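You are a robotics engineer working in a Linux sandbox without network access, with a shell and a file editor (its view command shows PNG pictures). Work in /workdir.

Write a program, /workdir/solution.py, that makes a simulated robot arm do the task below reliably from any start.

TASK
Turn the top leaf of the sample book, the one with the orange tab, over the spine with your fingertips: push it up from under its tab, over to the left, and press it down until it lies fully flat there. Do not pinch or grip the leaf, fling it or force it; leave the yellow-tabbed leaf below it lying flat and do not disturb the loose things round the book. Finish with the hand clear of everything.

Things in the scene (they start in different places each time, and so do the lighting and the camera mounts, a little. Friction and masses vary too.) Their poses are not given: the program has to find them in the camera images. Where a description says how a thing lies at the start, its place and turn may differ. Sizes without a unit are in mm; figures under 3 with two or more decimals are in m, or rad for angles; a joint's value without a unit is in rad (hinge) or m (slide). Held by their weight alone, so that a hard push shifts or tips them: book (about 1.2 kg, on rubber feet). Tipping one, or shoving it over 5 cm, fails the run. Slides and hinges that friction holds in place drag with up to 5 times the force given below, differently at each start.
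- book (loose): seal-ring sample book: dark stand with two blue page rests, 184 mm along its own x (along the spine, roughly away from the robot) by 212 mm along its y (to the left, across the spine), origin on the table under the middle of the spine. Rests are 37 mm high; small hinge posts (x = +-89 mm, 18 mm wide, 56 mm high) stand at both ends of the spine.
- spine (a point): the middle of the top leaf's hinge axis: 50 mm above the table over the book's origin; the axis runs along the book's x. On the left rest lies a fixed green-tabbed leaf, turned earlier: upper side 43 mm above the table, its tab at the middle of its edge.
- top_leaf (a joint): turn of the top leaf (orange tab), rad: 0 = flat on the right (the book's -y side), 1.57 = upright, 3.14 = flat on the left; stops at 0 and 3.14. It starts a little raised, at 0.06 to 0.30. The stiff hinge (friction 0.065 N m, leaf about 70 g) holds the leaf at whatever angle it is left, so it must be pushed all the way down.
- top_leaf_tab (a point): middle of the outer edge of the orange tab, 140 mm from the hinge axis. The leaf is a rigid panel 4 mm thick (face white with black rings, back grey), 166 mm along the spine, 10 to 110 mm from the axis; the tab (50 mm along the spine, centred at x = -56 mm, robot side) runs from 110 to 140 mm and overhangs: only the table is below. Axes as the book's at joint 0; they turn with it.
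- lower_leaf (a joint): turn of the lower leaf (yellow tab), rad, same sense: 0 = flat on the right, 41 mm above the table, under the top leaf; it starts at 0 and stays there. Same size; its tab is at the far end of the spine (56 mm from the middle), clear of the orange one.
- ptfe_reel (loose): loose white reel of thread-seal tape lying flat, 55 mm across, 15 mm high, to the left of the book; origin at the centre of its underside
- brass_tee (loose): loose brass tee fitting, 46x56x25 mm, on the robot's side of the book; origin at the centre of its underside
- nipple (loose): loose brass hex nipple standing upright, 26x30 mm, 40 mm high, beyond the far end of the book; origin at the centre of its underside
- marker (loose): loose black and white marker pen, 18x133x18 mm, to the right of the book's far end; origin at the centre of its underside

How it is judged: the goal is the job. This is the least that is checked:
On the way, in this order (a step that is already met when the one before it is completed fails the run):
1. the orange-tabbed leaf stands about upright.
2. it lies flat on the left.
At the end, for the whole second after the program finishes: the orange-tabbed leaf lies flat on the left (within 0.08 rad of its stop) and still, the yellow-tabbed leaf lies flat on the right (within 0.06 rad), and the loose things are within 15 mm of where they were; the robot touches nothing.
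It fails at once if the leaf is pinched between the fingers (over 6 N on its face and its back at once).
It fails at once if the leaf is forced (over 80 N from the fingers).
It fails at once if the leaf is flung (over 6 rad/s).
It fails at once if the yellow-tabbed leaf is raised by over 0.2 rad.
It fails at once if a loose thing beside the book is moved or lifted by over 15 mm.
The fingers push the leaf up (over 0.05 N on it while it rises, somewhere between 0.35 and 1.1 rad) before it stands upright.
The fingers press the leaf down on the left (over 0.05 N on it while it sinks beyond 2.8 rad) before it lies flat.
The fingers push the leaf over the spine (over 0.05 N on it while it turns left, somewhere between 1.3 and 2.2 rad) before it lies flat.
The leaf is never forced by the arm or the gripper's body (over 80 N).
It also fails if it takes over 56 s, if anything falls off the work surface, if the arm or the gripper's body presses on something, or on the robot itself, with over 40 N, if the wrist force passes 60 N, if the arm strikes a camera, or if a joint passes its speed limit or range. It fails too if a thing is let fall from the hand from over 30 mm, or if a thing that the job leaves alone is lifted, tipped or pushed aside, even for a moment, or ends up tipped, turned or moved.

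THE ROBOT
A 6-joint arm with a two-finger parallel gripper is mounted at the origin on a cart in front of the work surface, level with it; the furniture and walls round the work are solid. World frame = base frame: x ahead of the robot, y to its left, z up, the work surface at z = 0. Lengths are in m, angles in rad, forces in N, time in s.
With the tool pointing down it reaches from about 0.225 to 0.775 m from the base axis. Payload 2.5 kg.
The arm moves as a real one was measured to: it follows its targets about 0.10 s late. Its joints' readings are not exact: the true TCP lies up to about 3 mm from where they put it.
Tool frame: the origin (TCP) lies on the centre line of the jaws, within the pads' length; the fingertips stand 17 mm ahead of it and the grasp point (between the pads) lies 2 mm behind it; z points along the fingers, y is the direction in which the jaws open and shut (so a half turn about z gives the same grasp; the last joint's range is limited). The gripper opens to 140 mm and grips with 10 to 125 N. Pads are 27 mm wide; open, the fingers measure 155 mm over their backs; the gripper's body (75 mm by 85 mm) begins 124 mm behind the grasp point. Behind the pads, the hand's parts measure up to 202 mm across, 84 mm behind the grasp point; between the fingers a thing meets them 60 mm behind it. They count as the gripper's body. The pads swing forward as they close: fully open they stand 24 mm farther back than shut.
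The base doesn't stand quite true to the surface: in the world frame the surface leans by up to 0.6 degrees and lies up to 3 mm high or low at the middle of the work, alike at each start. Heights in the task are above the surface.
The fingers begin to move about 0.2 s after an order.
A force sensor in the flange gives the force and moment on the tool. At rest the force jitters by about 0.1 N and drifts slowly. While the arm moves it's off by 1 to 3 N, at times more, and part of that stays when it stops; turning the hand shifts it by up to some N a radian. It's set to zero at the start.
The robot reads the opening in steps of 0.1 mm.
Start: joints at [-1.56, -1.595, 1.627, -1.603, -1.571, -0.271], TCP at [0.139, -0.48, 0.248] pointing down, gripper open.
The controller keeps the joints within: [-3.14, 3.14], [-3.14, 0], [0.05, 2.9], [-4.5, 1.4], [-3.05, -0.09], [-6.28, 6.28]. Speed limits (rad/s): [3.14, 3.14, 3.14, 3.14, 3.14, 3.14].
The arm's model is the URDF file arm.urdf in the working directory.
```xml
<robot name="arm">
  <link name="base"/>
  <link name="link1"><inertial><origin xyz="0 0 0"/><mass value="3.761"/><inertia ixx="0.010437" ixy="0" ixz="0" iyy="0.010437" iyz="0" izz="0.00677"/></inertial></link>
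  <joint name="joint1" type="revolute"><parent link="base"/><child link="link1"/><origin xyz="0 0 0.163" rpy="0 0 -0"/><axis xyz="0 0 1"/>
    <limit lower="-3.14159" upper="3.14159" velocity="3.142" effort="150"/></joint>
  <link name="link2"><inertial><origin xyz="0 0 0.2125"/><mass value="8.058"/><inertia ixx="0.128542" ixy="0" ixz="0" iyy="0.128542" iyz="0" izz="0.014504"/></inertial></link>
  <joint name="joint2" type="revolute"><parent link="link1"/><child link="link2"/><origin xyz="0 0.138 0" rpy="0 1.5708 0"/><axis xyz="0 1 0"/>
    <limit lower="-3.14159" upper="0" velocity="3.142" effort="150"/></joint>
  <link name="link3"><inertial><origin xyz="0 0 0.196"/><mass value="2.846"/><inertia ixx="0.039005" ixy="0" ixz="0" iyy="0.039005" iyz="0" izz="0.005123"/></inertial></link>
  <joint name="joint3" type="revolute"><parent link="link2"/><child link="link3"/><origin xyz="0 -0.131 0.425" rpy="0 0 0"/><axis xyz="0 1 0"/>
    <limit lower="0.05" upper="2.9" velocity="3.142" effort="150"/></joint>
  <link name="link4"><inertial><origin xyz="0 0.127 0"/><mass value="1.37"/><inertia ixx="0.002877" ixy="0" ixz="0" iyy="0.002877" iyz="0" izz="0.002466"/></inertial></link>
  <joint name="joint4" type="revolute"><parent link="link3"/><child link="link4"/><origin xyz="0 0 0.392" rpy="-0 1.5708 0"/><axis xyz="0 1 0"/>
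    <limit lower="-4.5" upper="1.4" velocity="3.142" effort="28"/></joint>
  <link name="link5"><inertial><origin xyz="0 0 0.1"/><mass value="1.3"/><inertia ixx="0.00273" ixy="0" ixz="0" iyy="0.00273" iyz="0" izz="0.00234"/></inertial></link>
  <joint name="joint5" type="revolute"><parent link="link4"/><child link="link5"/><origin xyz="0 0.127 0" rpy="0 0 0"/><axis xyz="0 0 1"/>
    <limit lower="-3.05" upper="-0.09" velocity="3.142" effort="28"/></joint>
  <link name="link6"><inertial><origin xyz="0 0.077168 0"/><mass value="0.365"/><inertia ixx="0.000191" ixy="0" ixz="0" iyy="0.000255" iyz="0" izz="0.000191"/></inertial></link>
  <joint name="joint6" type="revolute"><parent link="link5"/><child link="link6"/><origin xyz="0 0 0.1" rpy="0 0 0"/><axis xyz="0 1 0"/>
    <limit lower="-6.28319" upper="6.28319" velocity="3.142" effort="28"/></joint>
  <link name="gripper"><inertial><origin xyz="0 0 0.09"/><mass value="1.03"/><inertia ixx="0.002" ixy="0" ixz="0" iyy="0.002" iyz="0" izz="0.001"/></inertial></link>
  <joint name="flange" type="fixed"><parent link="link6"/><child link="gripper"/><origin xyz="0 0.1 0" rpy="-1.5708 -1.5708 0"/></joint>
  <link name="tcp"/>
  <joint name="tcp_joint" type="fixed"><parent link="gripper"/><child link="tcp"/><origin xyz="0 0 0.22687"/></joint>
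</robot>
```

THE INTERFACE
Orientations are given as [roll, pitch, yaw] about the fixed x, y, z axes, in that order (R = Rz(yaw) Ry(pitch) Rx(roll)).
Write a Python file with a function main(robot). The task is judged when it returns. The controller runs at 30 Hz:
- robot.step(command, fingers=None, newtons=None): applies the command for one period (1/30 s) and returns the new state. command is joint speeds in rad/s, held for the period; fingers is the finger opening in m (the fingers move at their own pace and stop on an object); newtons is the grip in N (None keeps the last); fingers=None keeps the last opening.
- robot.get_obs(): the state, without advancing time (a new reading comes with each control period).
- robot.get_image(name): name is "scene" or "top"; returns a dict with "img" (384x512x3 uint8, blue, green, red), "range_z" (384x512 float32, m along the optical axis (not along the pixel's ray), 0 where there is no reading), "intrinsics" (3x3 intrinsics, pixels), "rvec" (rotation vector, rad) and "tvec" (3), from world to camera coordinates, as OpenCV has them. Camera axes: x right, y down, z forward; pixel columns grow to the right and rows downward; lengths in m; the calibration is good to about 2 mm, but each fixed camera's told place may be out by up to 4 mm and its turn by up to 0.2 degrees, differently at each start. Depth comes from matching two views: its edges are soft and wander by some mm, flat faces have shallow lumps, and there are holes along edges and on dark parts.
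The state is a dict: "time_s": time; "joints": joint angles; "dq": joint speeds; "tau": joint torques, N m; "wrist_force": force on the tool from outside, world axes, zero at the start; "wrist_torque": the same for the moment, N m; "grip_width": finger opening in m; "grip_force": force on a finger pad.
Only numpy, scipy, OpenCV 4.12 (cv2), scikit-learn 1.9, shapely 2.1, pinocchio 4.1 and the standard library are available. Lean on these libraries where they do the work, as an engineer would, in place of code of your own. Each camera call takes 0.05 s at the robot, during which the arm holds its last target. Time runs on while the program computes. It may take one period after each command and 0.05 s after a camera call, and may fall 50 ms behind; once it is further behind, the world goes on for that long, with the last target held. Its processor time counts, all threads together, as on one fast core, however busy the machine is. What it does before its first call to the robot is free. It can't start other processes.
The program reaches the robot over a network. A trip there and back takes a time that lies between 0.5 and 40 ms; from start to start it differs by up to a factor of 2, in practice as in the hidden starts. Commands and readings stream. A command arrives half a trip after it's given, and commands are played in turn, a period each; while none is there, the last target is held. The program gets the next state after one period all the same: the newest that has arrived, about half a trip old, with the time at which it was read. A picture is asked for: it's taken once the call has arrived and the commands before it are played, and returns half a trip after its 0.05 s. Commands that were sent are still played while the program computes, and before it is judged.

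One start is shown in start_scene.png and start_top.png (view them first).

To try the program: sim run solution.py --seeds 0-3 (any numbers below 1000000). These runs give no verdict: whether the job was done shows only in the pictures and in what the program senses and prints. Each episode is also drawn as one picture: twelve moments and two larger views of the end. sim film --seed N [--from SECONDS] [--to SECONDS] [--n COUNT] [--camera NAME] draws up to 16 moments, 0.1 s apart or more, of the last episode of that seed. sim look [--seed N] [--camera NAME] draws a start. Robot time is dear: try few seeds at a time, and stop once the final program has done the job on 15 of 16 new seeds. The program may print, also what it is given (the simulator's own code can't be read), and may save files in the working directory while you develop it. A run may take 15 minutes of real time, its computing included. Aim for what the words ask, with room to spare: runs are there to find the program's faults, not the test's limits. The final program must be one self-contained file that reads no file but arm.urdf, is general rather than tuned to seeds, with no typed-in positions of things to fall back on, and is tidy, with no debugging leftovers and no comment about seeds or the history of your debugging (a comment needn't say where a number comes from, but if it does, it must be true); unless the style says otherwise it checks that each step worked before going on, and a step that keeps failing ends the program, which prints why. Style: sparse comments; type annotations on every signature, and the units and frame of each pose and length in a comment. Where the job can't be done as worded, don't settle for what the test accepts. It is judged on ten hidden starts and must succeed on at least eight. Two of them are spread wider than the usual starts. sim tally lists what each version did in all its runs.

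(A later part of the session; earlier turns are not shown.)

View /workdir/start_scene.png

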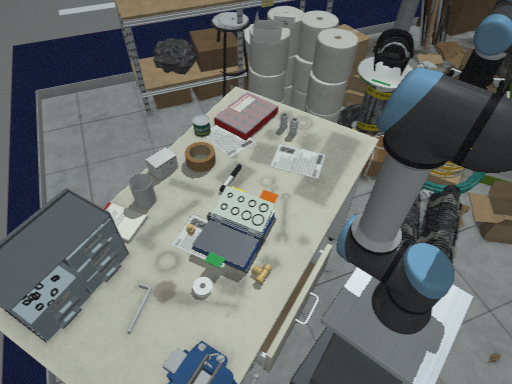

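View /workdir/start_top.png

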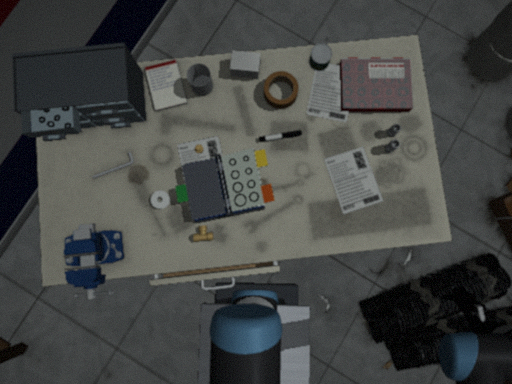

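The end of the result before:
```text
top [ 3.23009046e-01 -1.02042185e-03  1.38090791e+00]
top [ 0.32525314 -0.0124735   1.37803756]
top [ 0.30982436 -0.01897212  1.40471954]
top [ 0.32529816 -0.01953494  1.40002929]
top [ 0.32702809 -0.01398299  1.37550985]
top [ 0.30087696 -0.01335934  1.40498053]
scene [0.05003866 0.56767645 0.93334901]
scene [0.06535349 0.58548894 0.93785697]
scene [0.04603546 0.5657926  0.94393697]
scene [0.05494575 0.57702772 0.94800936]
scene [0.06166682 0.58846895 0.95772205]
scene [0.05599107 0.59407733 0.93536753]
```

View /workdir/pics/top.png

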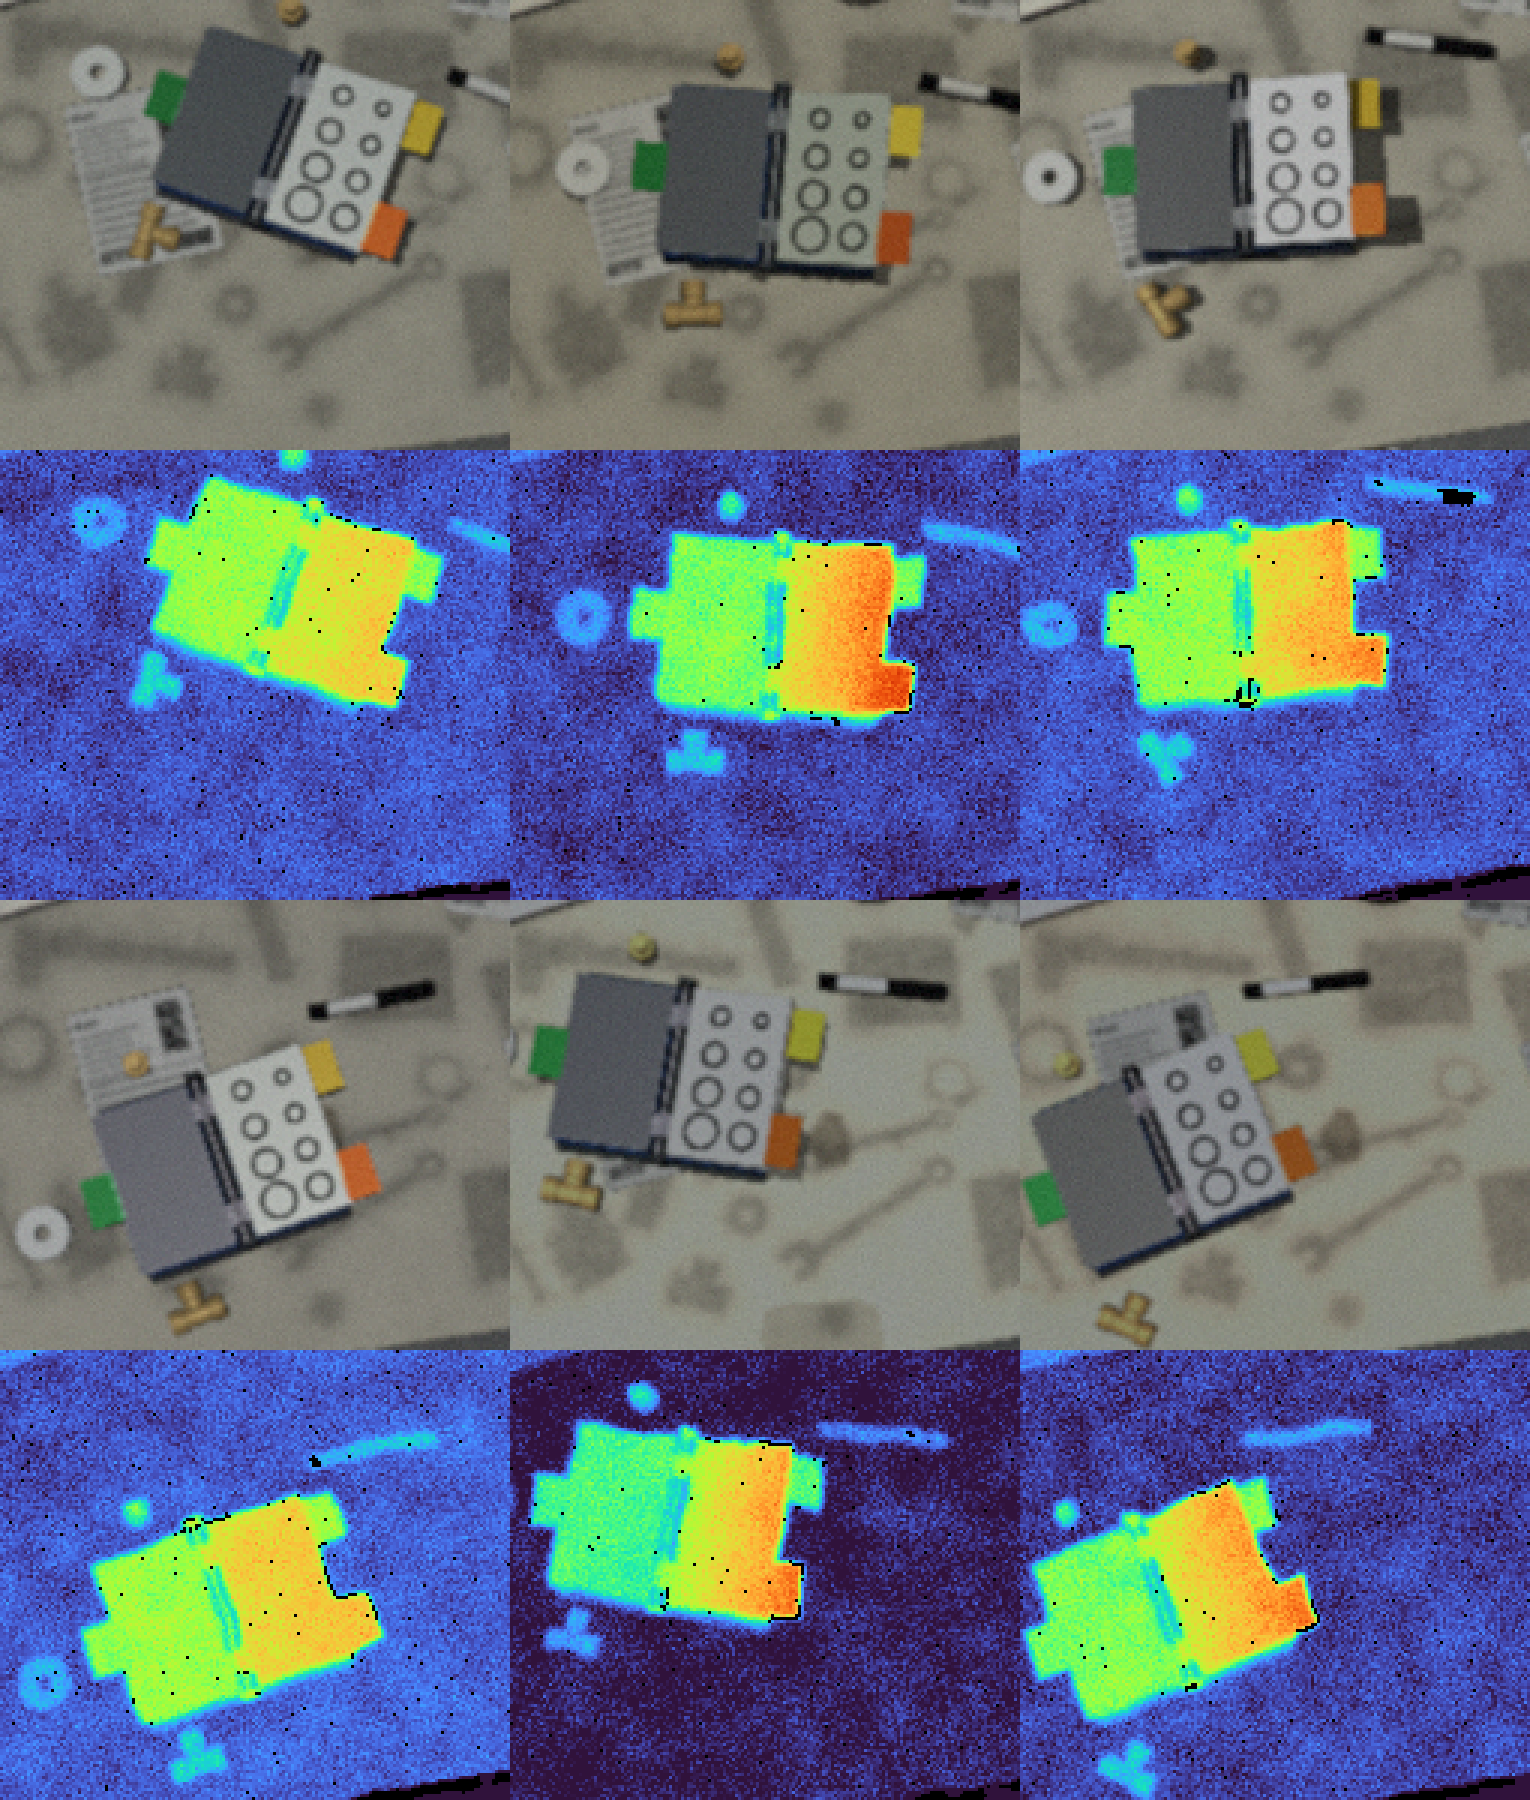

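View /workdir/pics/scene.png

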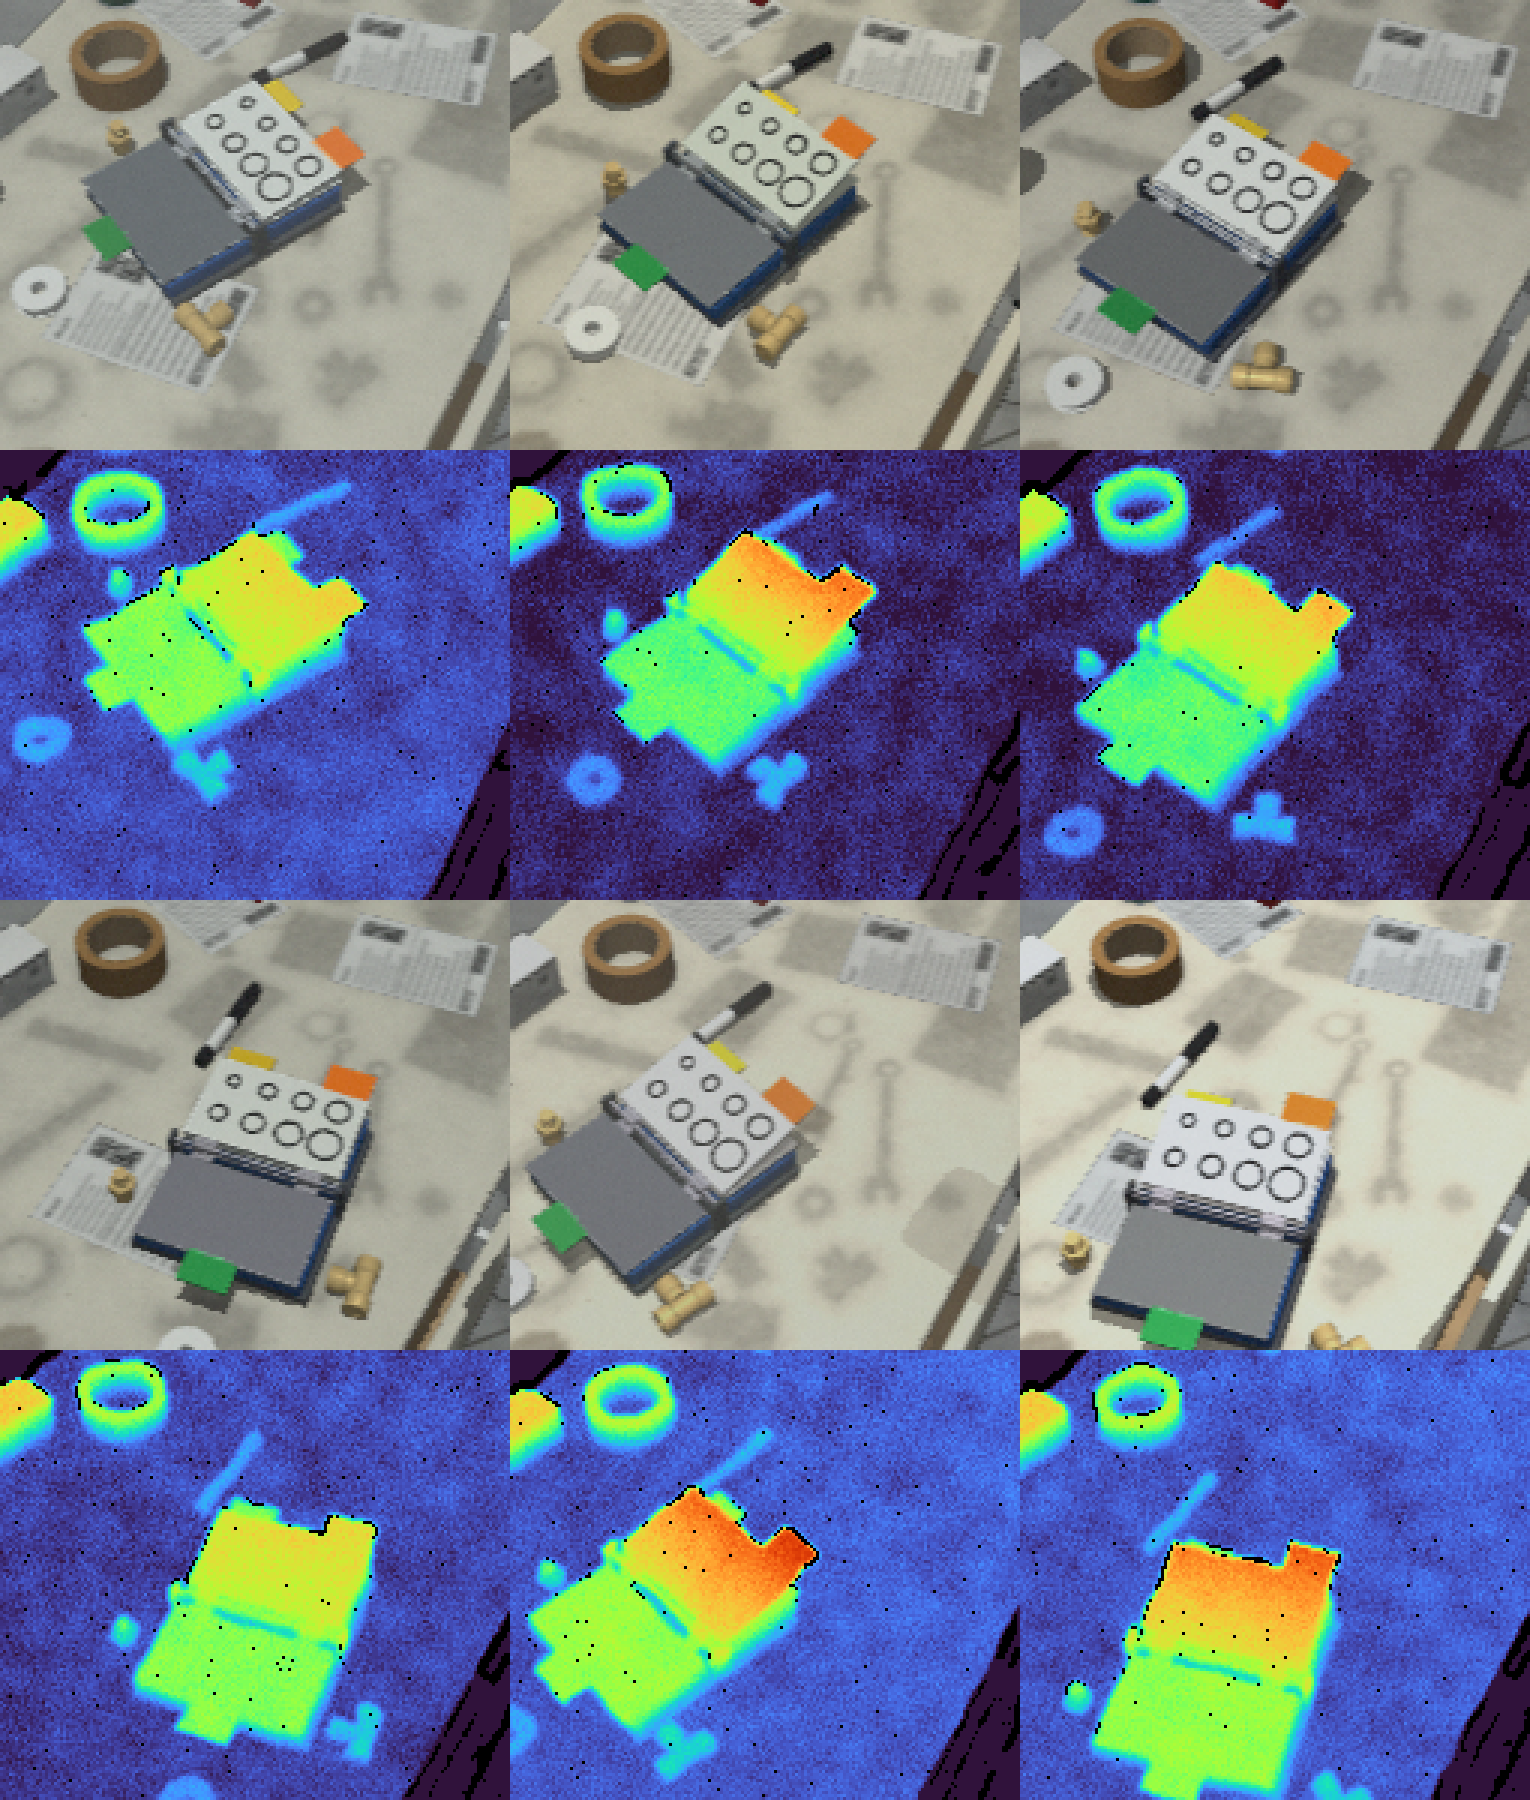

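```bash
cd /workdir; cat > v2.py <<'E'
import numpy as np, pickle, cv2
np.set_printoptions(precision=4,suppress=True,linewidth=160)
def cloud(im):
    K=im['intrinsics'];R=cv2.Rodrigues(im['rvec'])[0];t=im['tvec'];z=im['range_z']
    v,u=np.mgrid[:384,:512]
    P=np.stack([(u-K[0,2])/K[0,0]*z,(v-K[1,2])/K[1,1]*z,z],-1)
    return (P-t)@R
for s in range(6):
  d=pickle.load(open(f'data/s{s}.pkl','rb'))
  for n in('top','scene'):
    for im in d[n][:2]:
      P=cloud(im);m=(abs(P[...,0]-.55)<.22)&(abs(P[...,1])<.35)&(abs(P[...,2])<.025)&(im['range_z']>0)
      Q=P[m];A=np.c_[Q[:,0]-.55,Q[:,1],np.ones(len(Q))];k=np.ones(len(Q),bool)
      for _ in range(4):
        c=np.linalg.lstsq(A[k],Q[k,2],rcond=None)[0];r=Q[:,2]-A@c;k=abs(r)<.006
      print(s,n,c,r[k].std().round(4))
    hsv=cv2.cvtColor(im['img'],cv2.COLOR_BGR2HSV)
    m=((hsv[...,1]>110)&(hsv[...,2]>40)&(hsv[...,0]<90)&(P[...,2]>.02)&(P[...,2]<.12)&(im['range_z']>0)).astype(np.uint8)
    N,L,st,ce=cv2.connectedComponentsWithStats(m)
    for i in range(1,N):
      if st[i,4]>25: print('     ',st[i,4],np.median(hsv[L==i],0),np.median(P[L==i],0))
E
python v2.py
```

```text
0 top [-0.0015 -0.003   0.0001] 0.0027
0 top [-0.0015 -0.0031  0.0002] 0.0027
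      425 [ 16. 143.  87.] [ 0.7955 -0.0602  0.0428]
      33 [ 21. 117. 121.] [0.7219 0.0183 0.0335]
      144 [ 67.  164.   98.5] [0.6281 0.1422 0.0416]
      154 [ 25. 183. 162.] [ 0.5999 -0.1108  0.0406]
      198 [ 11. 198. 177.] [ 0.4951 -0.0733  0.057 ]
      90 [ 20. 118. 132.] [0.4933 0.1568 0.0234]
0 scene [-0.0035  0.0008 -0.0016] 0.0022
0 scene [-0.0029  0.0005 -0.0014] 0.0021
      63 [ 25. 172. 203.] [ 0.5893 -0.1124  0.0397]
      117 [ 12. 180. 212.] [ 0.4835 -0.0729  0.058 ]
      122 [ 66. 132. 135.] [0.6194 0.1444 0.0408]
1 top [-0.0021 -0.0005 -0.003 ] 0.0027
1 top [-0.0019 -0.0001 -0.0029] 0.0027
      429 [ 16. 151.  89.] [ 0.7948 -0.0574  0.0406]
      34 [ 20.  122.5 135. ] [0.6779 0.0861 0.0297]
      168 [ 26. 181. 169.] [ 0.5946 -0.0875  0.0382]
      157 [ 66. 173.  94.] [0.5638 0.1663 0.0396]
      190 [ 10. 210. 146.] [ 0.4836 -0.0699  0.0781]
      68 [ 20.  124.  131.5] [0.423  0.1246 0.0223]
1 scene [-0.0005 -0.0002 -0.0066] 0.0022
1 scene [-0.0003 -0.0003 -0.0066] 0.0021
      293 [ 17. 131. 133.] [ 0.7774 -0.0458  0.036 ]
      30 [ 25.  186.5 215. ] [ 0.5987 -0.101   0.0381]
      135 [ 13. 209. 211.] [ 0.4893 -0.0759  0.0727]
      150 [ 67. 168. 140.] [0.5693 0.1624 0.0363]
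2 top [0.0009 0.     0.0002] 0.0028
2 top [-0.0003  0.0002  0.    ] 0.0028
      412 [ 15.  146.5  90. ] [ 0.8001 -0.0603  0.0443]
      40 [ 20.  119.5 120. ] [0.6818 0.1385 0.0347]
      156 [ 24.  188.  139.5] [ 0.6232 -0.0408  0.04  ]
      149 [ 67. 155. 111.] [0.5622 0.2079 0.0423]
      196 [ 13. 194. 171.] [ 0.5111 -0.0399  0.068 ]
      75 [ 20. 118. 124.] [0.4298 0.1666 0.0224]
2 scene [ 0.0004  0.0011 -0.0072] 0.0021
2 scene [ 0.0004  0.0015 -0.0075] 0.0022
      277 [ 17. 127. 122.] [ 0.7751 -0.0384  0.0346]
      38 [ 25. 202. 188.] [ 0.6185 -0.0414  0.0383]
      113 [ 13. 214. 213.] [ 0.5073 -0.0373  0.0613]
      160 [ 68. 169. 122.] [0.5579 0.2114 0.0351]
3 top [-0.0036 -0.0046  0.002 ] 0.0028
3 top [-0.0029 -0.0047  0.002 ] 0.0028
      402 [ 15. 144.  88.] [ 0.7963 -0.0634  0.0472]
      153 [ 24. 171. 172.] [ 0.559  -0.0157  0.043 ]
      29 [ 20. 116. 146.] [0.5655 0.1708 0.0339]
      177 [ 11. 192. 185.] [ 0.4515 -0.0494  0.0603]
      162 [ 67. 157. 122.] [0.4273 0.2024 0.0411]
      75 [ 20. 115. 132.] [0.318  0.1152 0.0237]
3 scene [-0.0015 -0.0048 -0.0021] 0.0021
3 scene [-0.0006 -0.0042 -0.002 ] 0.0022
      273 [ 17. 126. 122.] [ 0.7784 -0.0467  0.0427]
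      62 [ 25. 199. 187.] [ 0.5641 -0.0215  0.038 ]
      121 [ 13. 212. 207.] [ 0.4547 -0.0474  0.055 ]
      185 [ 68. 172. 143.] [0.4295 0.2064 0.0405]
4 top [-0.0032 -0.002  -0.0084] 0.0028
4 top [-0.0036 -0.0023 -0.0083] 0.0027
      408 [ 16. 148. 102.] [ 0.7916 -0.0623  0.036 ]
      158 [ 31. 175. 145.] [0.5941 0.0096 0.0343]
      144 [ 67. 169. 112.] [0.5848 0.2614 0.032 ]
      183 [ 13. 204. 138.] [0.4841 0.0319 0.0695]
4 scene [-0.0035 -0.0029  0.0012] 0.0022
4 scene [-0.0048 -0.0034  0.0013] 0.0022
      41 [  2. 119.  79.] [ 0.7409 -0.3924  0.0281]
      163 [ 16. 120. 148.] [ 0.7905 -0.0556  0.0466]
      49 [ 29. 172. 194.] [0.5935 0.0001 0.0418]
      142 [ 13. 176. 195.] [0.4841 0.0332 0.0812]
      153 [ 66. 144. 149.] [0.5837 0.2649 0.0426]
5 top [-0.0051 -0.0015 -0.0029] 0.0028
5 top [-0.0037 -0.0019 -0.0028] 0.0028
      417 [ 15. 150. 100.] [ 0.7965 -0.0624  0.0412]
      144 [ 31. 167. 142.] [0.5743 0.0727 0.0408]
      168 [ 13. 202. 135.] [0.4698 0.0339 0.0715]
      148 [ 67.  163.5 122. ] [0.4339 0.2823 0.04  ]
5 scene [-0.0024 -0.0039  0.0009] 0.0022
5 scene [-0.0024 -0.0036  0.0009] 0.0022
      303 [ 17. 132. 148.] [ 0.7738 -0.039   0.0427]
      27 [ 29. 193. 214.] [0.588  0.059  0.0359]
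      151 [ 16. 196. 213.] [0.4731 0.0348 0.0743]
      214 [ 69. 171. 175.] [0.4362 0.2835 0.0424]
```

```bash
cd /workdir; cat > solution.py <<'E'
"""Turn the orange-tabbed leaf of the sample book with the shut fingertips.

The hand comes in slanted from the right, under the tab, and raises the leaf upright. It then
moves to the leaf's panel, pushes it over the spine and presses until it feels the stop.

Lengths are in m, angles in rad, forces in N, times in s. Poses are 4x4 matrices (pin.SE3).
World frame: the robot's base. Book frame: origin on the table under the middle of the spine,
x along the spine, y to the left, z up. A turn about the spine is 0 on the right, pi on the left.
"""
from __future__ import annotations

from dataclasses import dataclass
from typing import Any, Callable

import cv2
import numpy as np
import pinocchio as pin

DT = 1 / 30
CAMERAS = ("top", "scene")
TRIES = 3
LAST_LIFT_START = 30.0  # s; a later try would not finish in time
LAST_PRESS_START = 42.0  # s

# The book (m, book frame); radii are from the hinge axis.
AXIS_Z = 0.050
LEAF_HALF_THICKNESS = 0.002
LEFT_LEAF_Z = 0.043
TAB_X = -0.056
TAB_RADIUS = 0.125
TAB_AREA = 0.050 * 0.030  # m^2

# Colours, as OpenCV HSV bounds.
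ORANGE = ((2, 125, 30), (20, 255, 255))
GREEN = ((48, 90, 25), (85, 255, 255))

# The hand (m, tool frame).
TIP_AHEAD = 0.017
PAD_HALF_WIDTH = 0.0135
FINGER_GAP = 0.002

# Path of the fingertips' leading edge (m, book frame).
ENTRY_Y = -0.124  # under the tab, short of the lower leaf's edge
ENTRY_Z = 0.036  # leaves like gaps to the tab above and the table below
STANDOFF_Y = -0.175
HOVER_Z = 0.130
UPRIGHT_RADIUS = 0.118
PRESS_RADIUS = 0.098  # on the panel, over the stand, so that pressing cannot tip the book
LOOKOUT_YZ = (-0.120, 0.260)
PITCH_TURNS = (0.0, np.pi / 2, np.pi)
PITCHES = np.radians((30.0, 50.0, 90.0))  # of the fingers below level, at those turns

SWEEP_RATE = 0.45  # rad/s, mean
PRESS_RATE = 0.05  # rad/s
PRESS_WINDOW = 0.13  # rad; the stop is felt for this far either side of where it should be
BACK_OFF = 0.15  # rad
UPRIGHT_TOLERANCE = 0.25  # rad
FLAT_TOLERANCE = 0.05  # rad
STOP_FORCE = 8.0
BUMP_FORCE = 16.0

JOINT_LOW = np.array([-3.14, -3.14, 0.05, -4.5, -3.05, -6.28])
JOINT_HIGH = np.array([3.14, 0.0, 2.9, 1.4, -0.09, 6.28])
MAX_JOINT_SPEED = 2.0  # rad/s


class Failure(Exception):
    """A step did not work."""


@dataclass
class View:
    hsv: np.ndarray
    points: np.ndarray  # per pixel, m, world frame; NaN where there is no depth
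    rays: np.ndarray  # per pixel, world axes, per m of depth
    depth: np.ndarray  # m along the optical axis; NaN where there is none
    eye: np.ndarray  # m, world frame
    focal: float  # pixels


@dataclass
class Sighting:
    origin: np.ndarray  # of the book, m, world frame
    yaw: float  # rad, about world z
    misfit: float  # m


def take_view(robot: Any, camera: str, frames: int = 3) -> View:
    shots = [robot.get_image(camera) for _ in range(frames)]
    colour = np.mean([s["img"] for s in shots], axis=0).astype(np.uint8)
    depths = np.array([s["range_z"] for s in shots])
    count = (depths > 0).sum(axis=0)
    depth = np.where(count > 0, depths.sum(axis=0) / np.maximum(count, 1), np.nan)
    intrinsics = shots[0]["intrinsics"]
    rotation = cv2.Rodrigues(np.asarray(shots[0]["rvec"], float))[0]
    eye = -rotation.T @ shots[0]["tvec"]
    rows, cols = np.indices(depth.shape)
    rays = np.dstack([cols, rows, np.ones_like(rows)]) @ (np.linalg.inv(intrinsics).T @ rotation)
    return View(cv2.cvtColor(colour, cv2.COLOR_BGR2HSV), eye + rays * depth[..., None],
                rays, depth, eye, intrinsics[0, 0])


def find_tabs(view: View, colour: tuple) -> list[np.ndarray]:
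    """Centres (m, world frame) of the patches of this colour that are about a tab's size."""
    count, labels, stats, _ = cv2.connectedComponentsWithStats(cv2.inRange(view.hsv, *colour))
    centres = []
    for label in range(1, count):
        area = stats[label, cv2.CC_STAT_AREA]
        if not 25 < area < 600:
            continue
        patch = labels == label
        core = cv2.erode(patch.astype(np.uint8), np.ones((3, 3), np.uint8)) > 0
        depths = view.depth[core & np.isfinite(view.depth)]
        if len(depths) < 5:
            continue
        depth = np.median(depths)
        if 0.25 < area * (depth / view.focal) ** 2 / TAB_AREA < 1.8:
            centres.append(view.eye + view.rays[patch].mean(axis=0) * depth)
    return centres


def table_height(view: View, place: np.ndarray) -> float:
    """World z (m) of the table round a place (m, world frame), as this camera sees it."""
    points = view.points[::2, ::2].reshape(-1, 3)
    near = np.linalg.norm(points[:, :2] - place[:2], axis=1) < 0.25
    heights = points[near & (np.abs(points[:, 2]) < 0.025), 2]
    return float(np.median(heights)) if len(heights) > 100 else np.nan


def book_pose(origin: np.ndarray, yaw: float) -> pin.SE3:
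    """Book frame in the world frame, from its origin (m, world frame) and yaw (rad)."""
    return pin.SE3(pin.rpy.rpyToMatrix(0.0, 0.0, yaw), origin)


def fit_book(view: View, orange: np.ndarray, green: np.ndarray) -> Sighting | None:
    """The book that these two tab centres (m, world frame) belong to, if there is one."""
    table = table_height(view, (orange + green) / 2)
    rise = orange[2] - table - AXIS_Z - LEAF_HALF_THICKNESS
    if not (abs(green[2] - table - LEFT_LEAF_Z) < 0.012 and -0.012 < rise < TAB_RADIUS):
        return None
    reach = np.sqrt(TAB_RADIUS**2 - rise**2)
    model = np.array([[TAB_X, -reach], [0.0, TAB_RADIUS]])
    model_span, seen_span = model[1] - model[0], (green - orange)[:2]
    misfit = abs(np.linalg.norm(model_span) - np.linalg.norm(seen_span))
    if misfit > 0.015:
        return None
    yaw = float(np.angle(complex(*seen_span) / complex(*model_span)))
    turn = pin.rpy.rpyToMatrix(0.0, 0.0, yaw)
    origin = np.append((orange + green)[:2] / 2 - turn[:2, :2] @ model.mean(axis=0), table)
    x, y, z = ((view.points.reshape(-1, 3) - origin) @ turn).T
    left_leaf = z[(np.abs(x) < 0.07) & (y > 0.03) & (y < 0.10) & (z > -0.02) & (z < 0.2)]
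    if len(left_leaf) < 50 or np.mean(np.abs(left_leaf - LEFT_LEAF_Z) < 0.008) < 0.8:
        return None
    return Sighting(origin, yaw, misfit)


def locate_book(robot: Any) -> pin.SE3:
    """Book frame in the world frame, averaged over the cameras that see it."""
    for _ in range(TRIES):
        sightings = []
        for camera in CAMERAS:
            view = take_view(robot, camera)
            greens = find_tabs(view, GREEN)
            fits = [fit for orange in find_tabs(view, ORANGE) for green in greens
                    if (fit := fit_book(view, orange, green))]
            if fits:
                sightings.append(min(fits, key=lambda fit: fit.misfit))
        if sightings and np.linalg.norm(sightings[0].origin - sightings[-1].origin) < 0.03:
            origin = np.mean([s.origin for s in sightings], axis=0)
            origin[2] = np.clip(origin[2], -0.004, 0.004)  # the table is never farther off
            print("DBG", sightings)
            return book_pose(origin, float(np.mean([s.yaw for s in sightings])))
    raise Failure("the book was not found in the pictures")


def measure_leaf(robot: Any, book: pin.SE3) -> float:
    """Turn of the top leaf (rad), from where the cameras see its tab."""
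    for _ in range(TRIES):
        turns = []
        for camera in CAMERAS:
            view = take_view(robot, camera)
            table = table_height(view, book.translation)
            for tab in find_tabs(view, ORANGE):
                x, y, _ = book.actInv(tab)
                z = tab[2] - table - AXIS_Z
                if abs(x - TAB_X) < 0.025 and abs(np.hypot(y, z) - TAB_RADIUS) < 0.02 and z > -0.015:
                    turn = np.pi / 2 + np.arctan2(y, z)
                    _, eye_y, eye_z = book.actInv(view.eye)
                    side = np.sign(eye_y * np.sin(turn) + (eye_z - AXIS_Z) * np.cos(turn))
                    turns.append(turn - side * LEAF_HALF_THICKNESS / TAB_RADIUS)
                    print("DBG", camera, turns[-1], x, np.hypot(y, z))
        if turns:
            return float(np.mean(turns))
    raise Failure("the orange tab is not to be seen")


def ease(share: float) -> float:
    return share * share * (3 - 2 * share)


class Arm:
    def __init__(self, robot: Any) -> None:
        self.robot = robot
        self.model = pin.buildModelFromUrdf("arm.urdf")
        self.data = self.model.createData()
        self.tcp = self.model.getFrameId("tcp")
        self.state = robot.get_obs()
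        self.target = np.array(self.state["joints"], float)
        self.log = []

    def pose(self, joints: np.ndarray | None = None) -> pin.SE3:
        """TCP in the world frame, at these joints or else at the commanded ones."""
        pin.framesForwardKinematics(self.model, self.data, self.target if joints is None else joints)
        return self.data.oMf[self.tcp].copy()

    def solve(self, goal: pin.SE3, joints: np.ndarray) -> np.ndarray:
        """Joints near the given ones that put the TCP at goal (world frame)."""
        for _ in range(20):
            error = pin.log6(self.pose(joints).actInv(goal)).vector
            if np.linalg.norm(error) < 1e-6:
                if np.all(joints > JOINT_LOW) and np.all(joints < JOINT_HIGH):
                    return joints
                break
            jacobian = pin.computeFrameJacobian(self.model, self.data, joints, self.tcp, pin.LOCAL)
            joints = joints + np.linalg.lstsq(jacobian, error, rcond=1e-4)[0]
        raise Failure("the path is out of the arm's reach")

    def step(self, joints: np.ndarray) -> np.ndarray:
        """Command these joints for one period; returns the wrist force (N, world axes)."""
        self.state = self.robot.step((joints - self.target) / DT, fingers=FINGER_GAP, newtons=40.0)
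        self.target = joints
        s=self.state; self.log.append(np.r_[s["time_s"],s["joints"],joints,s["wrist_force"],s["grip_width"],s["grip_force"]])
        return np.asarray(self.state["wrist_force"])

    def settle(self, seconds: float = 0.3) -> np.ndarray:
        """Hold still; returns the wrist force at rest (N, world axes)."""
        forces = [self.step(self.target) for _ in range(round(seconds / DT))]
        return np.mean(forces[-3:], axis=0)

    def follow(self, path: Callable[[float], pin.SE3], seconds: float, limit: float) -> bool:
        """Take the TCP along path(0..1) (world frame); False if the force grew by limit first."""
        steps = max(1, round(seconds / DT))
        plan = [self.target]
        for index in range(1, steps + 1):
            plan.append(self.solve(path(index / steps), plan[-1]))
        if np.abs(np.diff(plan, axis=0)).max() > MAX_JOINT_SPEED * DT:
            raise Failure("the path would turn a joint too fast")
        rest = self.settle()
        over = 0
        for joints in plan[1:]:
            over = over + 1 if np.linalg.norm(self.step(joints) - rest) > limit else 0
            if over == 2:
                return False
        return True

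    def glide(self, path: Callable[[float], pin.SE3], seconds: float, limit: float = BUMP_FORCE) -> None:
        """Follow a path (TCP, world frame) with a soft start and stop, expecting no hard contact."""
        if not self.follow(lambda share: path(ease(share)), seconds, limit):
            raise Failure("the hand met more resistance than the leaf should give")

    def move(self, goal: pin.SE3, speed: float, limit: float = BUMP_FORCE) -> None:
        """Go straight to goal (TCP, world frame) at a mean speed in m/s."""
        start = self.pose()
        shift = goal.translation - start.translation
        twist = pin.log3(start.rotation.T @ goal.rotation)
        seconds = max(0.4, np.linalg.norm(shift) / speed, np.linalg.norm(twist) / 0.7)
        self.glide(lambda share: pin.SE3(start.rotation @ pin.exp3(twist * share),
                                         start.translation + shift * share), seconds, limit)

    def withdraw(self, distance: float) -> None:
        """Draw the fingers back along their own length by distance (m)."""
        self.move(self.pose() * pin.SE3(np.eye(3), np.array([0.0, 0.0, -distance])), 0.08, 2 * BUMP_FORCE)


class Fingertips:
    """TCP poses (world frame) that place the fingertips' leading edge in line with the tab."""

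    def __init__(self, book: pin.SE3, tool: pin.SE3) -> None:
        """book and tool are in the world frame; the jaws will lie along the spine, the nearer way."""
        self.book = book
        self.jaws = np.array([np.copysign(1.0, book.rotation[:, 0] @ tool.rotation[:, 1]), 0.0, 0.0])

    def at(self, y: float, z: float, pitch: float = PITCHES[0]) -> pin.SE3:
        """Edge at y, z (m, book frame), the fingers pointing left and pitch (rad) below level."""
        ahead = np.array([0.0, np.cos(pitch), -np.sin(pitch)])
        leading = np.array([0.0, np.sin(pitch), np.cos(pitch)])
        tcp = np.array([TAB_X, y, z]) - TIP_AHEAD * ahead - PAD_HALF_WIDTH * leading
        return self.book * pin.SE3(np.column_stack([np.cross(self.jaws, ahead), self.jaws, ahead]), tcp)

    def round_spine(self, turn: float, radius: float) -> pin.SE3:
        """Edge at a turn (rad) and radius (m) about the hinge axis."""
        return self.at(-radius * np.cos(turn), AXIS_Z + radius * np.sin(turn),
                       float(np.interp(turn, PITCH_TURNS, PITCHES)))

    def arc(self, turns: tuple[float, float], radii: tuple[float, float]) -> Callable[[float], pin.SE3]:
        """Path from the first turn (rad) and radius (m) about the hinge axis to the second."""
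        return lambda share: self.round_spine(float(np.interp(share, (0, 1), turns)),
                                              float(np.interp(share, (0, 1), radii)))


def edge_turn(leaf_turn: float, radius: float) -> float:
    """Turn (rad) of an edge that touches the leaf's back at this radius (m)."""
    return leaf_turn - LEAF_HALF_THICKNESS / radius


def lift_leaf(arm: Arm, tips: Fingertips) -> None:
    arm.move(tips.at(STANDOFF_Y, HOVER_Z), 0.20)
    if arm.state["grip_width"] > FINGER_GAP + 0.005:
        raise Failure("the fingers did not shut")
    arm.move(tips.at(STANDOFF_Y, ENTRY_Z), 0.08)
    arm.move(tips.at(ENTRY_Y, ENTRY_Z), 0.04)
    start = float(np.arctan2(ENTRY_Z - AXIS_Z, -ENTRY_Y))
    radius = float(np.hypot(ENTRY_Z - AXIS_Z, ENTRY_Y))
    end = edge_turn(np.pi / 2, UPRIGHT_RADIUS)
    arm.glide(tips.arc((start, end), (radius, UPRIGHT_RADIUS)), (end - start) / SWEEP_RATE)
    arm.move(tips.round_spine(end - BACK_OFF, UPRIGHT_RADIUS), 0.04)
    arm.settle()


def press_leaf(arm: Arm, tips: Fingertips, leaf_turn: float) -> None:
    radii = (PRESS_RADIUS, PRESS_RADIUS)
    flat = edge_turn(np.pi, PRESS_RADIUS)
    near = flat - PRESS_WINDOW
    start = min(leaf_turn - BACK_OFF, near)
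    arm.move(tips.round_spine(start, PRESS_RADIUS), 0.08)
    arm.glide(tips.arc((start, near), radii), (near - start) / SWEEP_RATE)
    if arm.follow(tips.arc((near, flat + PRESS_WINDOW), radii), 2 * PRESS_WINDOW / PRESS_RATE, STOP_FORCE):
        raise Failure("the leaf's stop was not felt")
    print("DBG stop", tips.book.actInv(arm.pose(np.array(arm.state["joints"])).translation)-[0,0,TIP_AHEAD], arm.state["time_s"])


def stand_upright(arm: Arm) -> tuple[Fingertips, float]:
    """Returns the hand's poses for this book and the leaf's measured turn (rad)."""
    home = arm.pose()
    for attempt in range(1, TRIES + 1):
        tips = Fingertips(locate_book(arm.robot), home)
        try:
            lift_leaf(arm, tips)
            turn = measure_leaf(arm.robot, tips.book)
            if abs(turn - np.pi / 2) < UPRIGHT_TOLERANCE:
                return tips, turn
            raise Failure(f"the leaf stands at {turn:.2f} rad")
        except Failure as failure:
            print(f"Lift {attempt} failed: {failure}")
        arm.withdraw(0.10)
        arm.move(home, 0.20)
        if arm.state["time_s"] > LAST_LIFT_START:
            break
    raise Failure("the leaf could not be raised upright")


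def lay_flat(arm: Arm, tips: Fingertips, turn: float) -> float:
    """Push the leaf down from its turn (rad); returns the turn measured with the hand clear."""
    for attempt in range(1, TRIES + 1):
        try:
            press_leaf(arm, tips, turn)
        except Failure as failure:
            print(f"Press {attempt} failed: {failure}")
        arm.withdraw(0.08)
        arm.move(tips.at(*LOOKOUT_YZ, PITCHES[-1]), 0.20)
        arm.settle()
        turn = measure_leaf(arm.robot, tips.book)
        if turn > np.pi - FLAT_TOLERANCE:
            return turn
        print(f"After press {attempt} the leaf stands at {turn:.2f} rad")
        if arm.state["time_s"] > LAST_PRESS_START:
            break
    raise Failure("the leaf could not be laid flat on the left")


def main(robot: Any) -> None:
    arm = Arm(robot)
    try:
        tips, turn = stand_upright(arm)
        print(f"The leaf stands upright ({turn:.2f} rad)")
        turn = lay_flat(arm, tips, turn)
        print(f"The leaf lies flat on the left ({turn:.2f} rad) and the hand is clear")
    except Failure as failure:
        print(f"Stopped: {failure}")
    np.save("data/log_%d.npy" % int(abs(robot.get_image("top")["tvec"][0])*1e6), arm.log)
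E
cat > off.py <<'E'
import pickle, numpy as np, time, itertools, pinocchio as pin, solution as S
np.set_printoptions(precision=4,suppress=True,linewidth=160)
class R:
    def __init__(s,d): s.d=d;s.i=0
    def get_image(s,n): s.i+=1; return s.d[n][s.i%4]
    def get_obs(s): return s.d['obs']
    def step(s,*a,**k): return dict(s.d['obs'],grip_width=0.)
for k in range(6):
    r=R(pickle.load(open(f'data/s{k}.pkl','rb')));t=time.process_time()
    b=S.locate_book(r);print(k,b.translation,time.process_time()-t,S.measure_leaf(r,b))
print(S.Arm(r).pose())
def seg(a,b,c,d):
    t=np.linspace(0,1,12)[:,None];A=a+(b-a)*t;B=c+(d-c)*t
    return np.linalg.norm(A[:,None]-B[None],axis=2).min()
for x,y,yaw in itertools.product((.42,.52,.64),(-.03,.21),(-.55,0,.55)):
    arm=S.Arm(r);tips=S.Fingertips(S.book_pose(np.array([x,y,0]),yaw),arm.pose())
    try:
        S.lift_leaf(arm,tips)
        try:S.press_leaf(arm,tips,1.57)
        except S.Failure as e:
            if 'stop' not in str(e): raise
        arm.withdraw(.08);arm.move(tips.at(*S.LOOKOUT_YZ,S.PITCHES[-1]),.2)
    except S.Failure as e: print('FAIL',e)
    q=np.array(arm.log)[:,7:13];dm=9;zm=9
    for j in q[::4]:
        T=arm.pose(j);o=arm.data.oMi
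        p4,p5,p6=[o[i].translation for i in(4,5,6)]
        for a,b in((p4,p5),(p5,p6),(p6,T.translation)):
            dm=min(dm,seg(a,b,np.zeros(3),np.array([0,0,.2])),seg(a,b,o[2].translation,o[2].act(np.array([0,0,.425]))));zm=min(zm,a[2])
    print(x,y,yaw,q.min(0).round(2),q.max(0).round(2),'v',(abs(np.diff(q,axis=0)).max()*30).round(2),'self',round(dm,3),'z',round(zm,3),len(q)/30)
E
python off.py | grep -v 'DBG stop'
```

```text
DBG [Sighting(origin=array([0.5868, 0.0252, 0.0003]), yaw=-0.33648345554090103, misfit=np.float64(0.0019778052364138876)), Sighting(origin=array([ 0.5789,  0.0264, -0.001 ]), yaw=-0.3377465222842976, misfit=np.float64(0.0014767077757262825))]
DBG top 0.051201129927779934 -0.05168841363620939 0.12338441676530919
DBG scene 0.06736609440782472 -0.060136444855025735 0.12499447263500298
0 [ 0.5829  0.0258 -0.0004] 0.17766216700000004 0.05928361216780233
DBG [Sighting(origin=array([ 0.551 ,  0.0426, -0.0027]), yaw=-0.10576543982603588, misfit=np.float64(0.003471678927836508)), Sighting(origin=array([ 0.5574,  0.0388, -0.0065]), yaw=-0.09783253919425246, misfit=np.float64(0.0025685291482492323))]
DBG top 0.25047423422493065 -0.05942609752372752 0.12233512533835073
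DBG scene 0.2223979891203387 -0.05203738006171364 0.1260185773871776
1 [ 0.5542  0.0407 -0.004 ] 0.23858740200000006 0.23643611167263467
DBG [Sighting(origin=array([0.5633, 0.0841, 0.0002]), yaw=0.022174438213428977, misfit=np.float64(0.002222048614696215)), Sighting(origin=array([ 0.5597,  0.0876, -0.007 ]), yaw=0.02088895046078738, misfit=np.float64(0.0014250848737928923))]
DBG top 0.14004809489856718 -0.05399422198444184 0.12605046406294979
DBG scene 0.14878880798503036 -0.057906115835008834 0.12230366203784782
2 [ 0.5615  0.0858 -0.0034] 0.17549105499999995 0.14441845144179877
DBG [Sighting(origin=array([0.4659, 0.085 , 0.0021]), yaw=0.3151439987763878, misfit=np.float64(0.0023283767978763414)), Sighting(origin=array([ 0.469 ,  0.0883, -0.0024]), yaw=0.3188103567195778, misfit=np.float64(0.00025220554209537394))]
DBG top 0.059404773373822564 -0.05766481984825672 0.1250393630159909
DBG scene 0.06060857443894997 -0.054113610565677296 0.12377988552119269
3 [ 0.4675  0.0866 -0.0001] 0.17714285200000002 0.06000667390638627
DBG [Sighting(origin=array([ 0.5613,  0.1408, -0.0084]), yaw=-0.18923393553043005, misfit=np.float64(0.0013923047539405875)), Sighting(origin=array([0.5612, 0.1425, 0.0011]), yaw=-0.1869899663184552, misfit=np.float64(0.0019259937630272672))]
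DBG top 0.2245058960669306 -0.055784599878158286 0.12563908872067875
DBG scene 0.23957068091125944 -0.05566719677529272 0.12381889160334182
4 [ 0.5613  0.1417 -0.0036] 0.20839156300000017 0.23203828848909502
DBG [Sighting(origin=array([ 0.4782,  0.167 , -0.0027]), yaw=0.36380429583739093, misfit=np.float64(0.001977820897795468)), Sighting(origin=array([0.481 , 0.1687, 0.0005]), yaw=0.36685220070794594, misfit=np.float64(0.0025385196777390484))]
DBG top 0.19435616528043687 -0.05747449227754772 0.12453371047179428
DBG scene 0.1885864774140662 -0.05390649776059855 0.12405433533783689
5 [ 0.4796  0.1679 -0.0011] 0.253888624 0.19147132134725153
  R =
    0.278093    -0.960554 -7.23987e-06
   -0.960554    -0.278093  2.61296e-06
-4.52324e-06  6.22764e-06           -1
  p =  0.139047 -0.480285  0.248193

0.42 -0.03 -0.55 [-1.6  -2.04  1.62 -2.12 -1.57 -0.27] [-0.15 -1.34  2.3  -1.16 -0.99  1.97] v 0.76 self 0.213 z 0.196 23.133333333333333
0.42 -0.03 0 [-1.56 -1.93  1.49 -2.09 -1.58 -0.27] [-0.22 -0.96  2.32 -0.99 -1.17  1.35] v 0.65 self 0.286 z 0.196 23.066666666666666
0.42 -0.03 0.55 [-1.56 -2.02  0.83 -2.04 -1.62 -0.27] [-0.38 -0.62  2.4  -0.68 -1.38  0.64] v 0.72 self 0.265 z 0.196 23.466666666666665
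0.42 0.21 -0.55 [-1.65 -2.47  1.63 -2.24 -1.57 -0.27] [ 0.38 -1.42  2.81 -0.88 -0.8   2.5 ] v 0.83 self 0.07 z 0.196 24.166666666666668
0.42 0.21 0 [-1.56 -1.91  1.63 -2.12 -1.58 -0.27] [ 0.39 -1.3   2.23 -1.17 -0.94  1.96] v 0.65 self 0.248 z 0.196 24.033333333333335
0.42 0.21 0.55 [-1.56 -1.8   1.37 -2.11 -1.62 -0.27] [ 0.33 -0.89  2.22 -0.95 -1.14  1.35] v 0.57 self 0.313 z 0.196 24.3
0.52 -0.03 -0.55 [-1.56 -1.8   1.61 -2.11 -1.57 -0.27] [-0.12 -1.27  2.2  -1.22 -0.87  2.  ] v 0.59 self 0.308 z 0.196 23.3
0.52 -0.03 0 [-1.56 -1.67  1.28 -2.12 -1.58 -0.27] [-0.17 -0.84  2.09 -0.94 -1.07  1.4 ] v 0.52 self 0.341 z 0.196 23.4
FAIL the path is out of the arm's reach
Traceback (most recent call last):
  File "/workdir/off.py", line 24, in <module>
    q=np.array(arm.log)[:,7:13];dm=9;zm=9
      ~~~~~~~~~~~~~~~~~^^^^^^^^
IndexError: too many indices for array: array is 1-dimensional, but 2 were indexed
```

```bash
cd /workdir; python - <<'E'
s=open('solution.py').read()
s=s.replace('''        self.jaws = np.array([np.copysign(1.0, book.rotation[:, 0] @ tool.rotation[:, 1]), 0.0, 0.0])
''','''        self.jaws = np.array([np.copysign(1.0, book.rotation[:, 0] @ tool.rotation[:, 1]), 0.0, 0.0])
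        for skew in SKEWS:
            self.skew = pin.rpy.rpyToMatrix(0.0, 0.0, skew)
            wrist = self.at(STANDOFF_Y, ENTRY_Z).act(np.array([0.0, 0.0, -WRIST_BEHIND]))
            if WRIST_RANGE[0] < np.hypot(*wrist[:2]) < WRIST_RANGE[1]:
                return
        raise Failure("the book is out of the arm's reach")
''')
s=s.replace('''        ahead = np.array([0.0, np.cos(pitch), -np.sin(pitch)])
        leading = np.array([0.0, np.sin(pitch), np.cos(pitch)])
''','''        ahead = self.skew @ [0.0, np.cos(pitch), -np.sin(pitch)]
        leading = self.skew @ [0.0, np.sin(pitch), np.cos(pitch)]
        jaws = self.skew @ self.jaws
''').replace("np.cross(self.jaws, ahead), self.jaws, ahead","np.cross(jaws, ahead), jaws, ahead")
s=s.replace('''FINGER_GAP = 0.002
''','''WRIST_BEHIND = 0.327
FINGER_GAP = 0.002

# The hand's heading swings from square to the spine only as far as the arm's reach asks.
SKEWS = sorted(np.linspace(-0.7, 0.7, 29), key=abs)  # rad, about the book's z
WRIST_RANGE = (0.33, 0.78)  # m from the base axis
''')
open('solution.py','w').write(s)
s=open('off.py').read()
s=s.replace("    try:\n        S.lift","    print('skew',np.arcsin(tips.skew[1,0]).round(2),end=' ')\n    try:\n        S.lift").replace("print('FAIL',e)","print('FAIL',e);continue").replace("range(6)","range(5,6)")
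open('off.py','w').write(s)
E
python off.py | grep -v 'DBG stop'
```

```text
DBG [Sighting(origin=array([ 0.4782,  0.167 , -0.0027]), yaw=0.36380429583739093, misfit=np.float64(0.001977820897795468)), Sighting(origin=array([0.481 , 0.1687, 0.0005]), yaw=0.36685220070794594, misfit=np.float64(0.0025385196777390484))]
DBG top 0.19435616528043687 -0.05747449227754772 0.12453371047179428
DBG scene 0.1885864774140662 -0.05390649776059855 0.12405433533783689
5 [ 0.4796  0.1679 -0.0011] 0.25655735299999993 0.19147132134725153
  R =
    0.278093    -0.960554 -7.23987e-06
   -0.960554    -0.278093  2.61296e-06
-4.52324e-06  6.22764e-06           -1
  p =  0.139047 -0.480285  0.248193

skew 0.0 0.42 -0.03 -0.55 [-1.6  -2.04  1.62 -2.12 -1.57 -0.27] [-0.15 -1.34  2.3  -1.16 -0.99  1.97] v 0.76 self 0.213 z 0.196 23.133333333333333
skew 0.0 0.42 -0.03 0 [-1.56 -1.93  1.49 -2.09 -1.58 -0.27] [-0.22 -0.96  2.32 -0.99 -1.17  1.35] v 0.65 self 0.286 z 0.196 23.066666666666666
skew 0.0 0.42 -0.03 0.55 [-1.56 -2.02  0.83 -2.04 -1.62 -0.27] [-0.38 -0.62  2.4  -0.68 -1.38  0.64] v 0.72 self 0.265 z 0.196 23.466666666666665
skew 0.5 0.42 0.21 -0.55 [-1.56 -2.02  1.63 -2.1  -1.58 -0.27] [ 0.37 -1.41  2.46 -1.13 -0.9   1.99] v 0.63 self 0.147 z 0.196 24.166666666666668
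skew 0.0 0.42 0.21 0 [-1.56 -1.91  1.63 -2.12 -1.58 -0.27] [ 0.39 -1.3   2.23 -1.17 -0.94  1.96] v 0.65 self 0.248 z 0.196 24.033333333333335
skew 0.0 0.42 0.21 0.55 [-1.56 -1.8   1.37 -2.11 -1.62 -0.27] [ 0.33 -0.89  2.22 -0.95 -1.14  1.35] v 0.57 self 0.313 z 0.196 24.3
skew 0.0 0.52 -0.03 -0.55 [-1.56 -1.8   1.61 -2.11 -1.57 -0.27] [-0.12 -1.27  2.2  -1.22 -0.87  2.  ] v 0.59 self 0.308 z 0.196 23.3
skew 0.0 0.52 -0.03 0 [-1.56 -1.67  1.28 -2.12 -1.58 -0.27] [-0.17 -0.84  2.09 -0.94 -1.07  1.4 ] v 0.52 self 0.341 z 0.196 23.4
skew -0.5 0.52 -0.03 0.55 [-1.56 -1.74  0.91 -2.12 -1.58 -0.27] [-0.3  -0.65  2.2  -0.8  -1.03  1.22] v 0.78 self 0.317 z 0.196 23.8
skew 0.2 0.52 0.21 -0.55 [-1.56 -1.86  1.59 -2.17 -1.57 -0.27] [ 0.32 -1.23  2.51 -1.22 -0.72  2.24] v 0.57 self 0.219 z 0.196 24.333333333333332
skew 0.0 0.52 0.21 0 [-1.56 -1.67  1.62 -2.09 -1.58 -0.27] [ 0.32 -1.14  2.01 -1.21 -0.85  1.89] v 0.52 self 0.322 z 0.196 24.3
skew 0.0 0.52 0.21 0.55 [-1.56 -1.59  0.98 -2.11 -1.61 -0.27] [ 0.26 -0.68  2.01 -0.81 -1.08  1.28] v 0.54 self 0.355 z 0.196 24.6
skew 0.0 0.64 -0.03 -0.55 [-1.56 -1.59  1.47 -2.04 -1.57 -0.27] [-0.1  -1.15  2.02 -1.28 -0.7   2.02] v 0.6 self 0.353 z 0.196 23.7
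skew 0.0 0.64 -0.03 0 [-1.56 -1.59  0.91 -2.06 -1.57 -0.27] [-0.14 -0.65  1.76 -0.83 -0.96  1.43] v 0.52 self 0.385 z 0.196 23.9
Traceback (most recent call last):
  File "/workdir/off.py", line 16, in <module>
    arm=S.Arm(r);tips=S.Fingertips(S.book_pose(np.array([x,y,0]),yaw),arm.pose())
                      ~~~~~~~~~~~~^^^^^^^^^^^^^^^^^^^^^^^^^^^^^^^^^^^^^^^^^^^^^^^
  File "/workdir/solution.py", line 292, in __init__
    raise Failure("the book is out of the arm's reach")
solution.Failure: the book is out of the arm's reach
```

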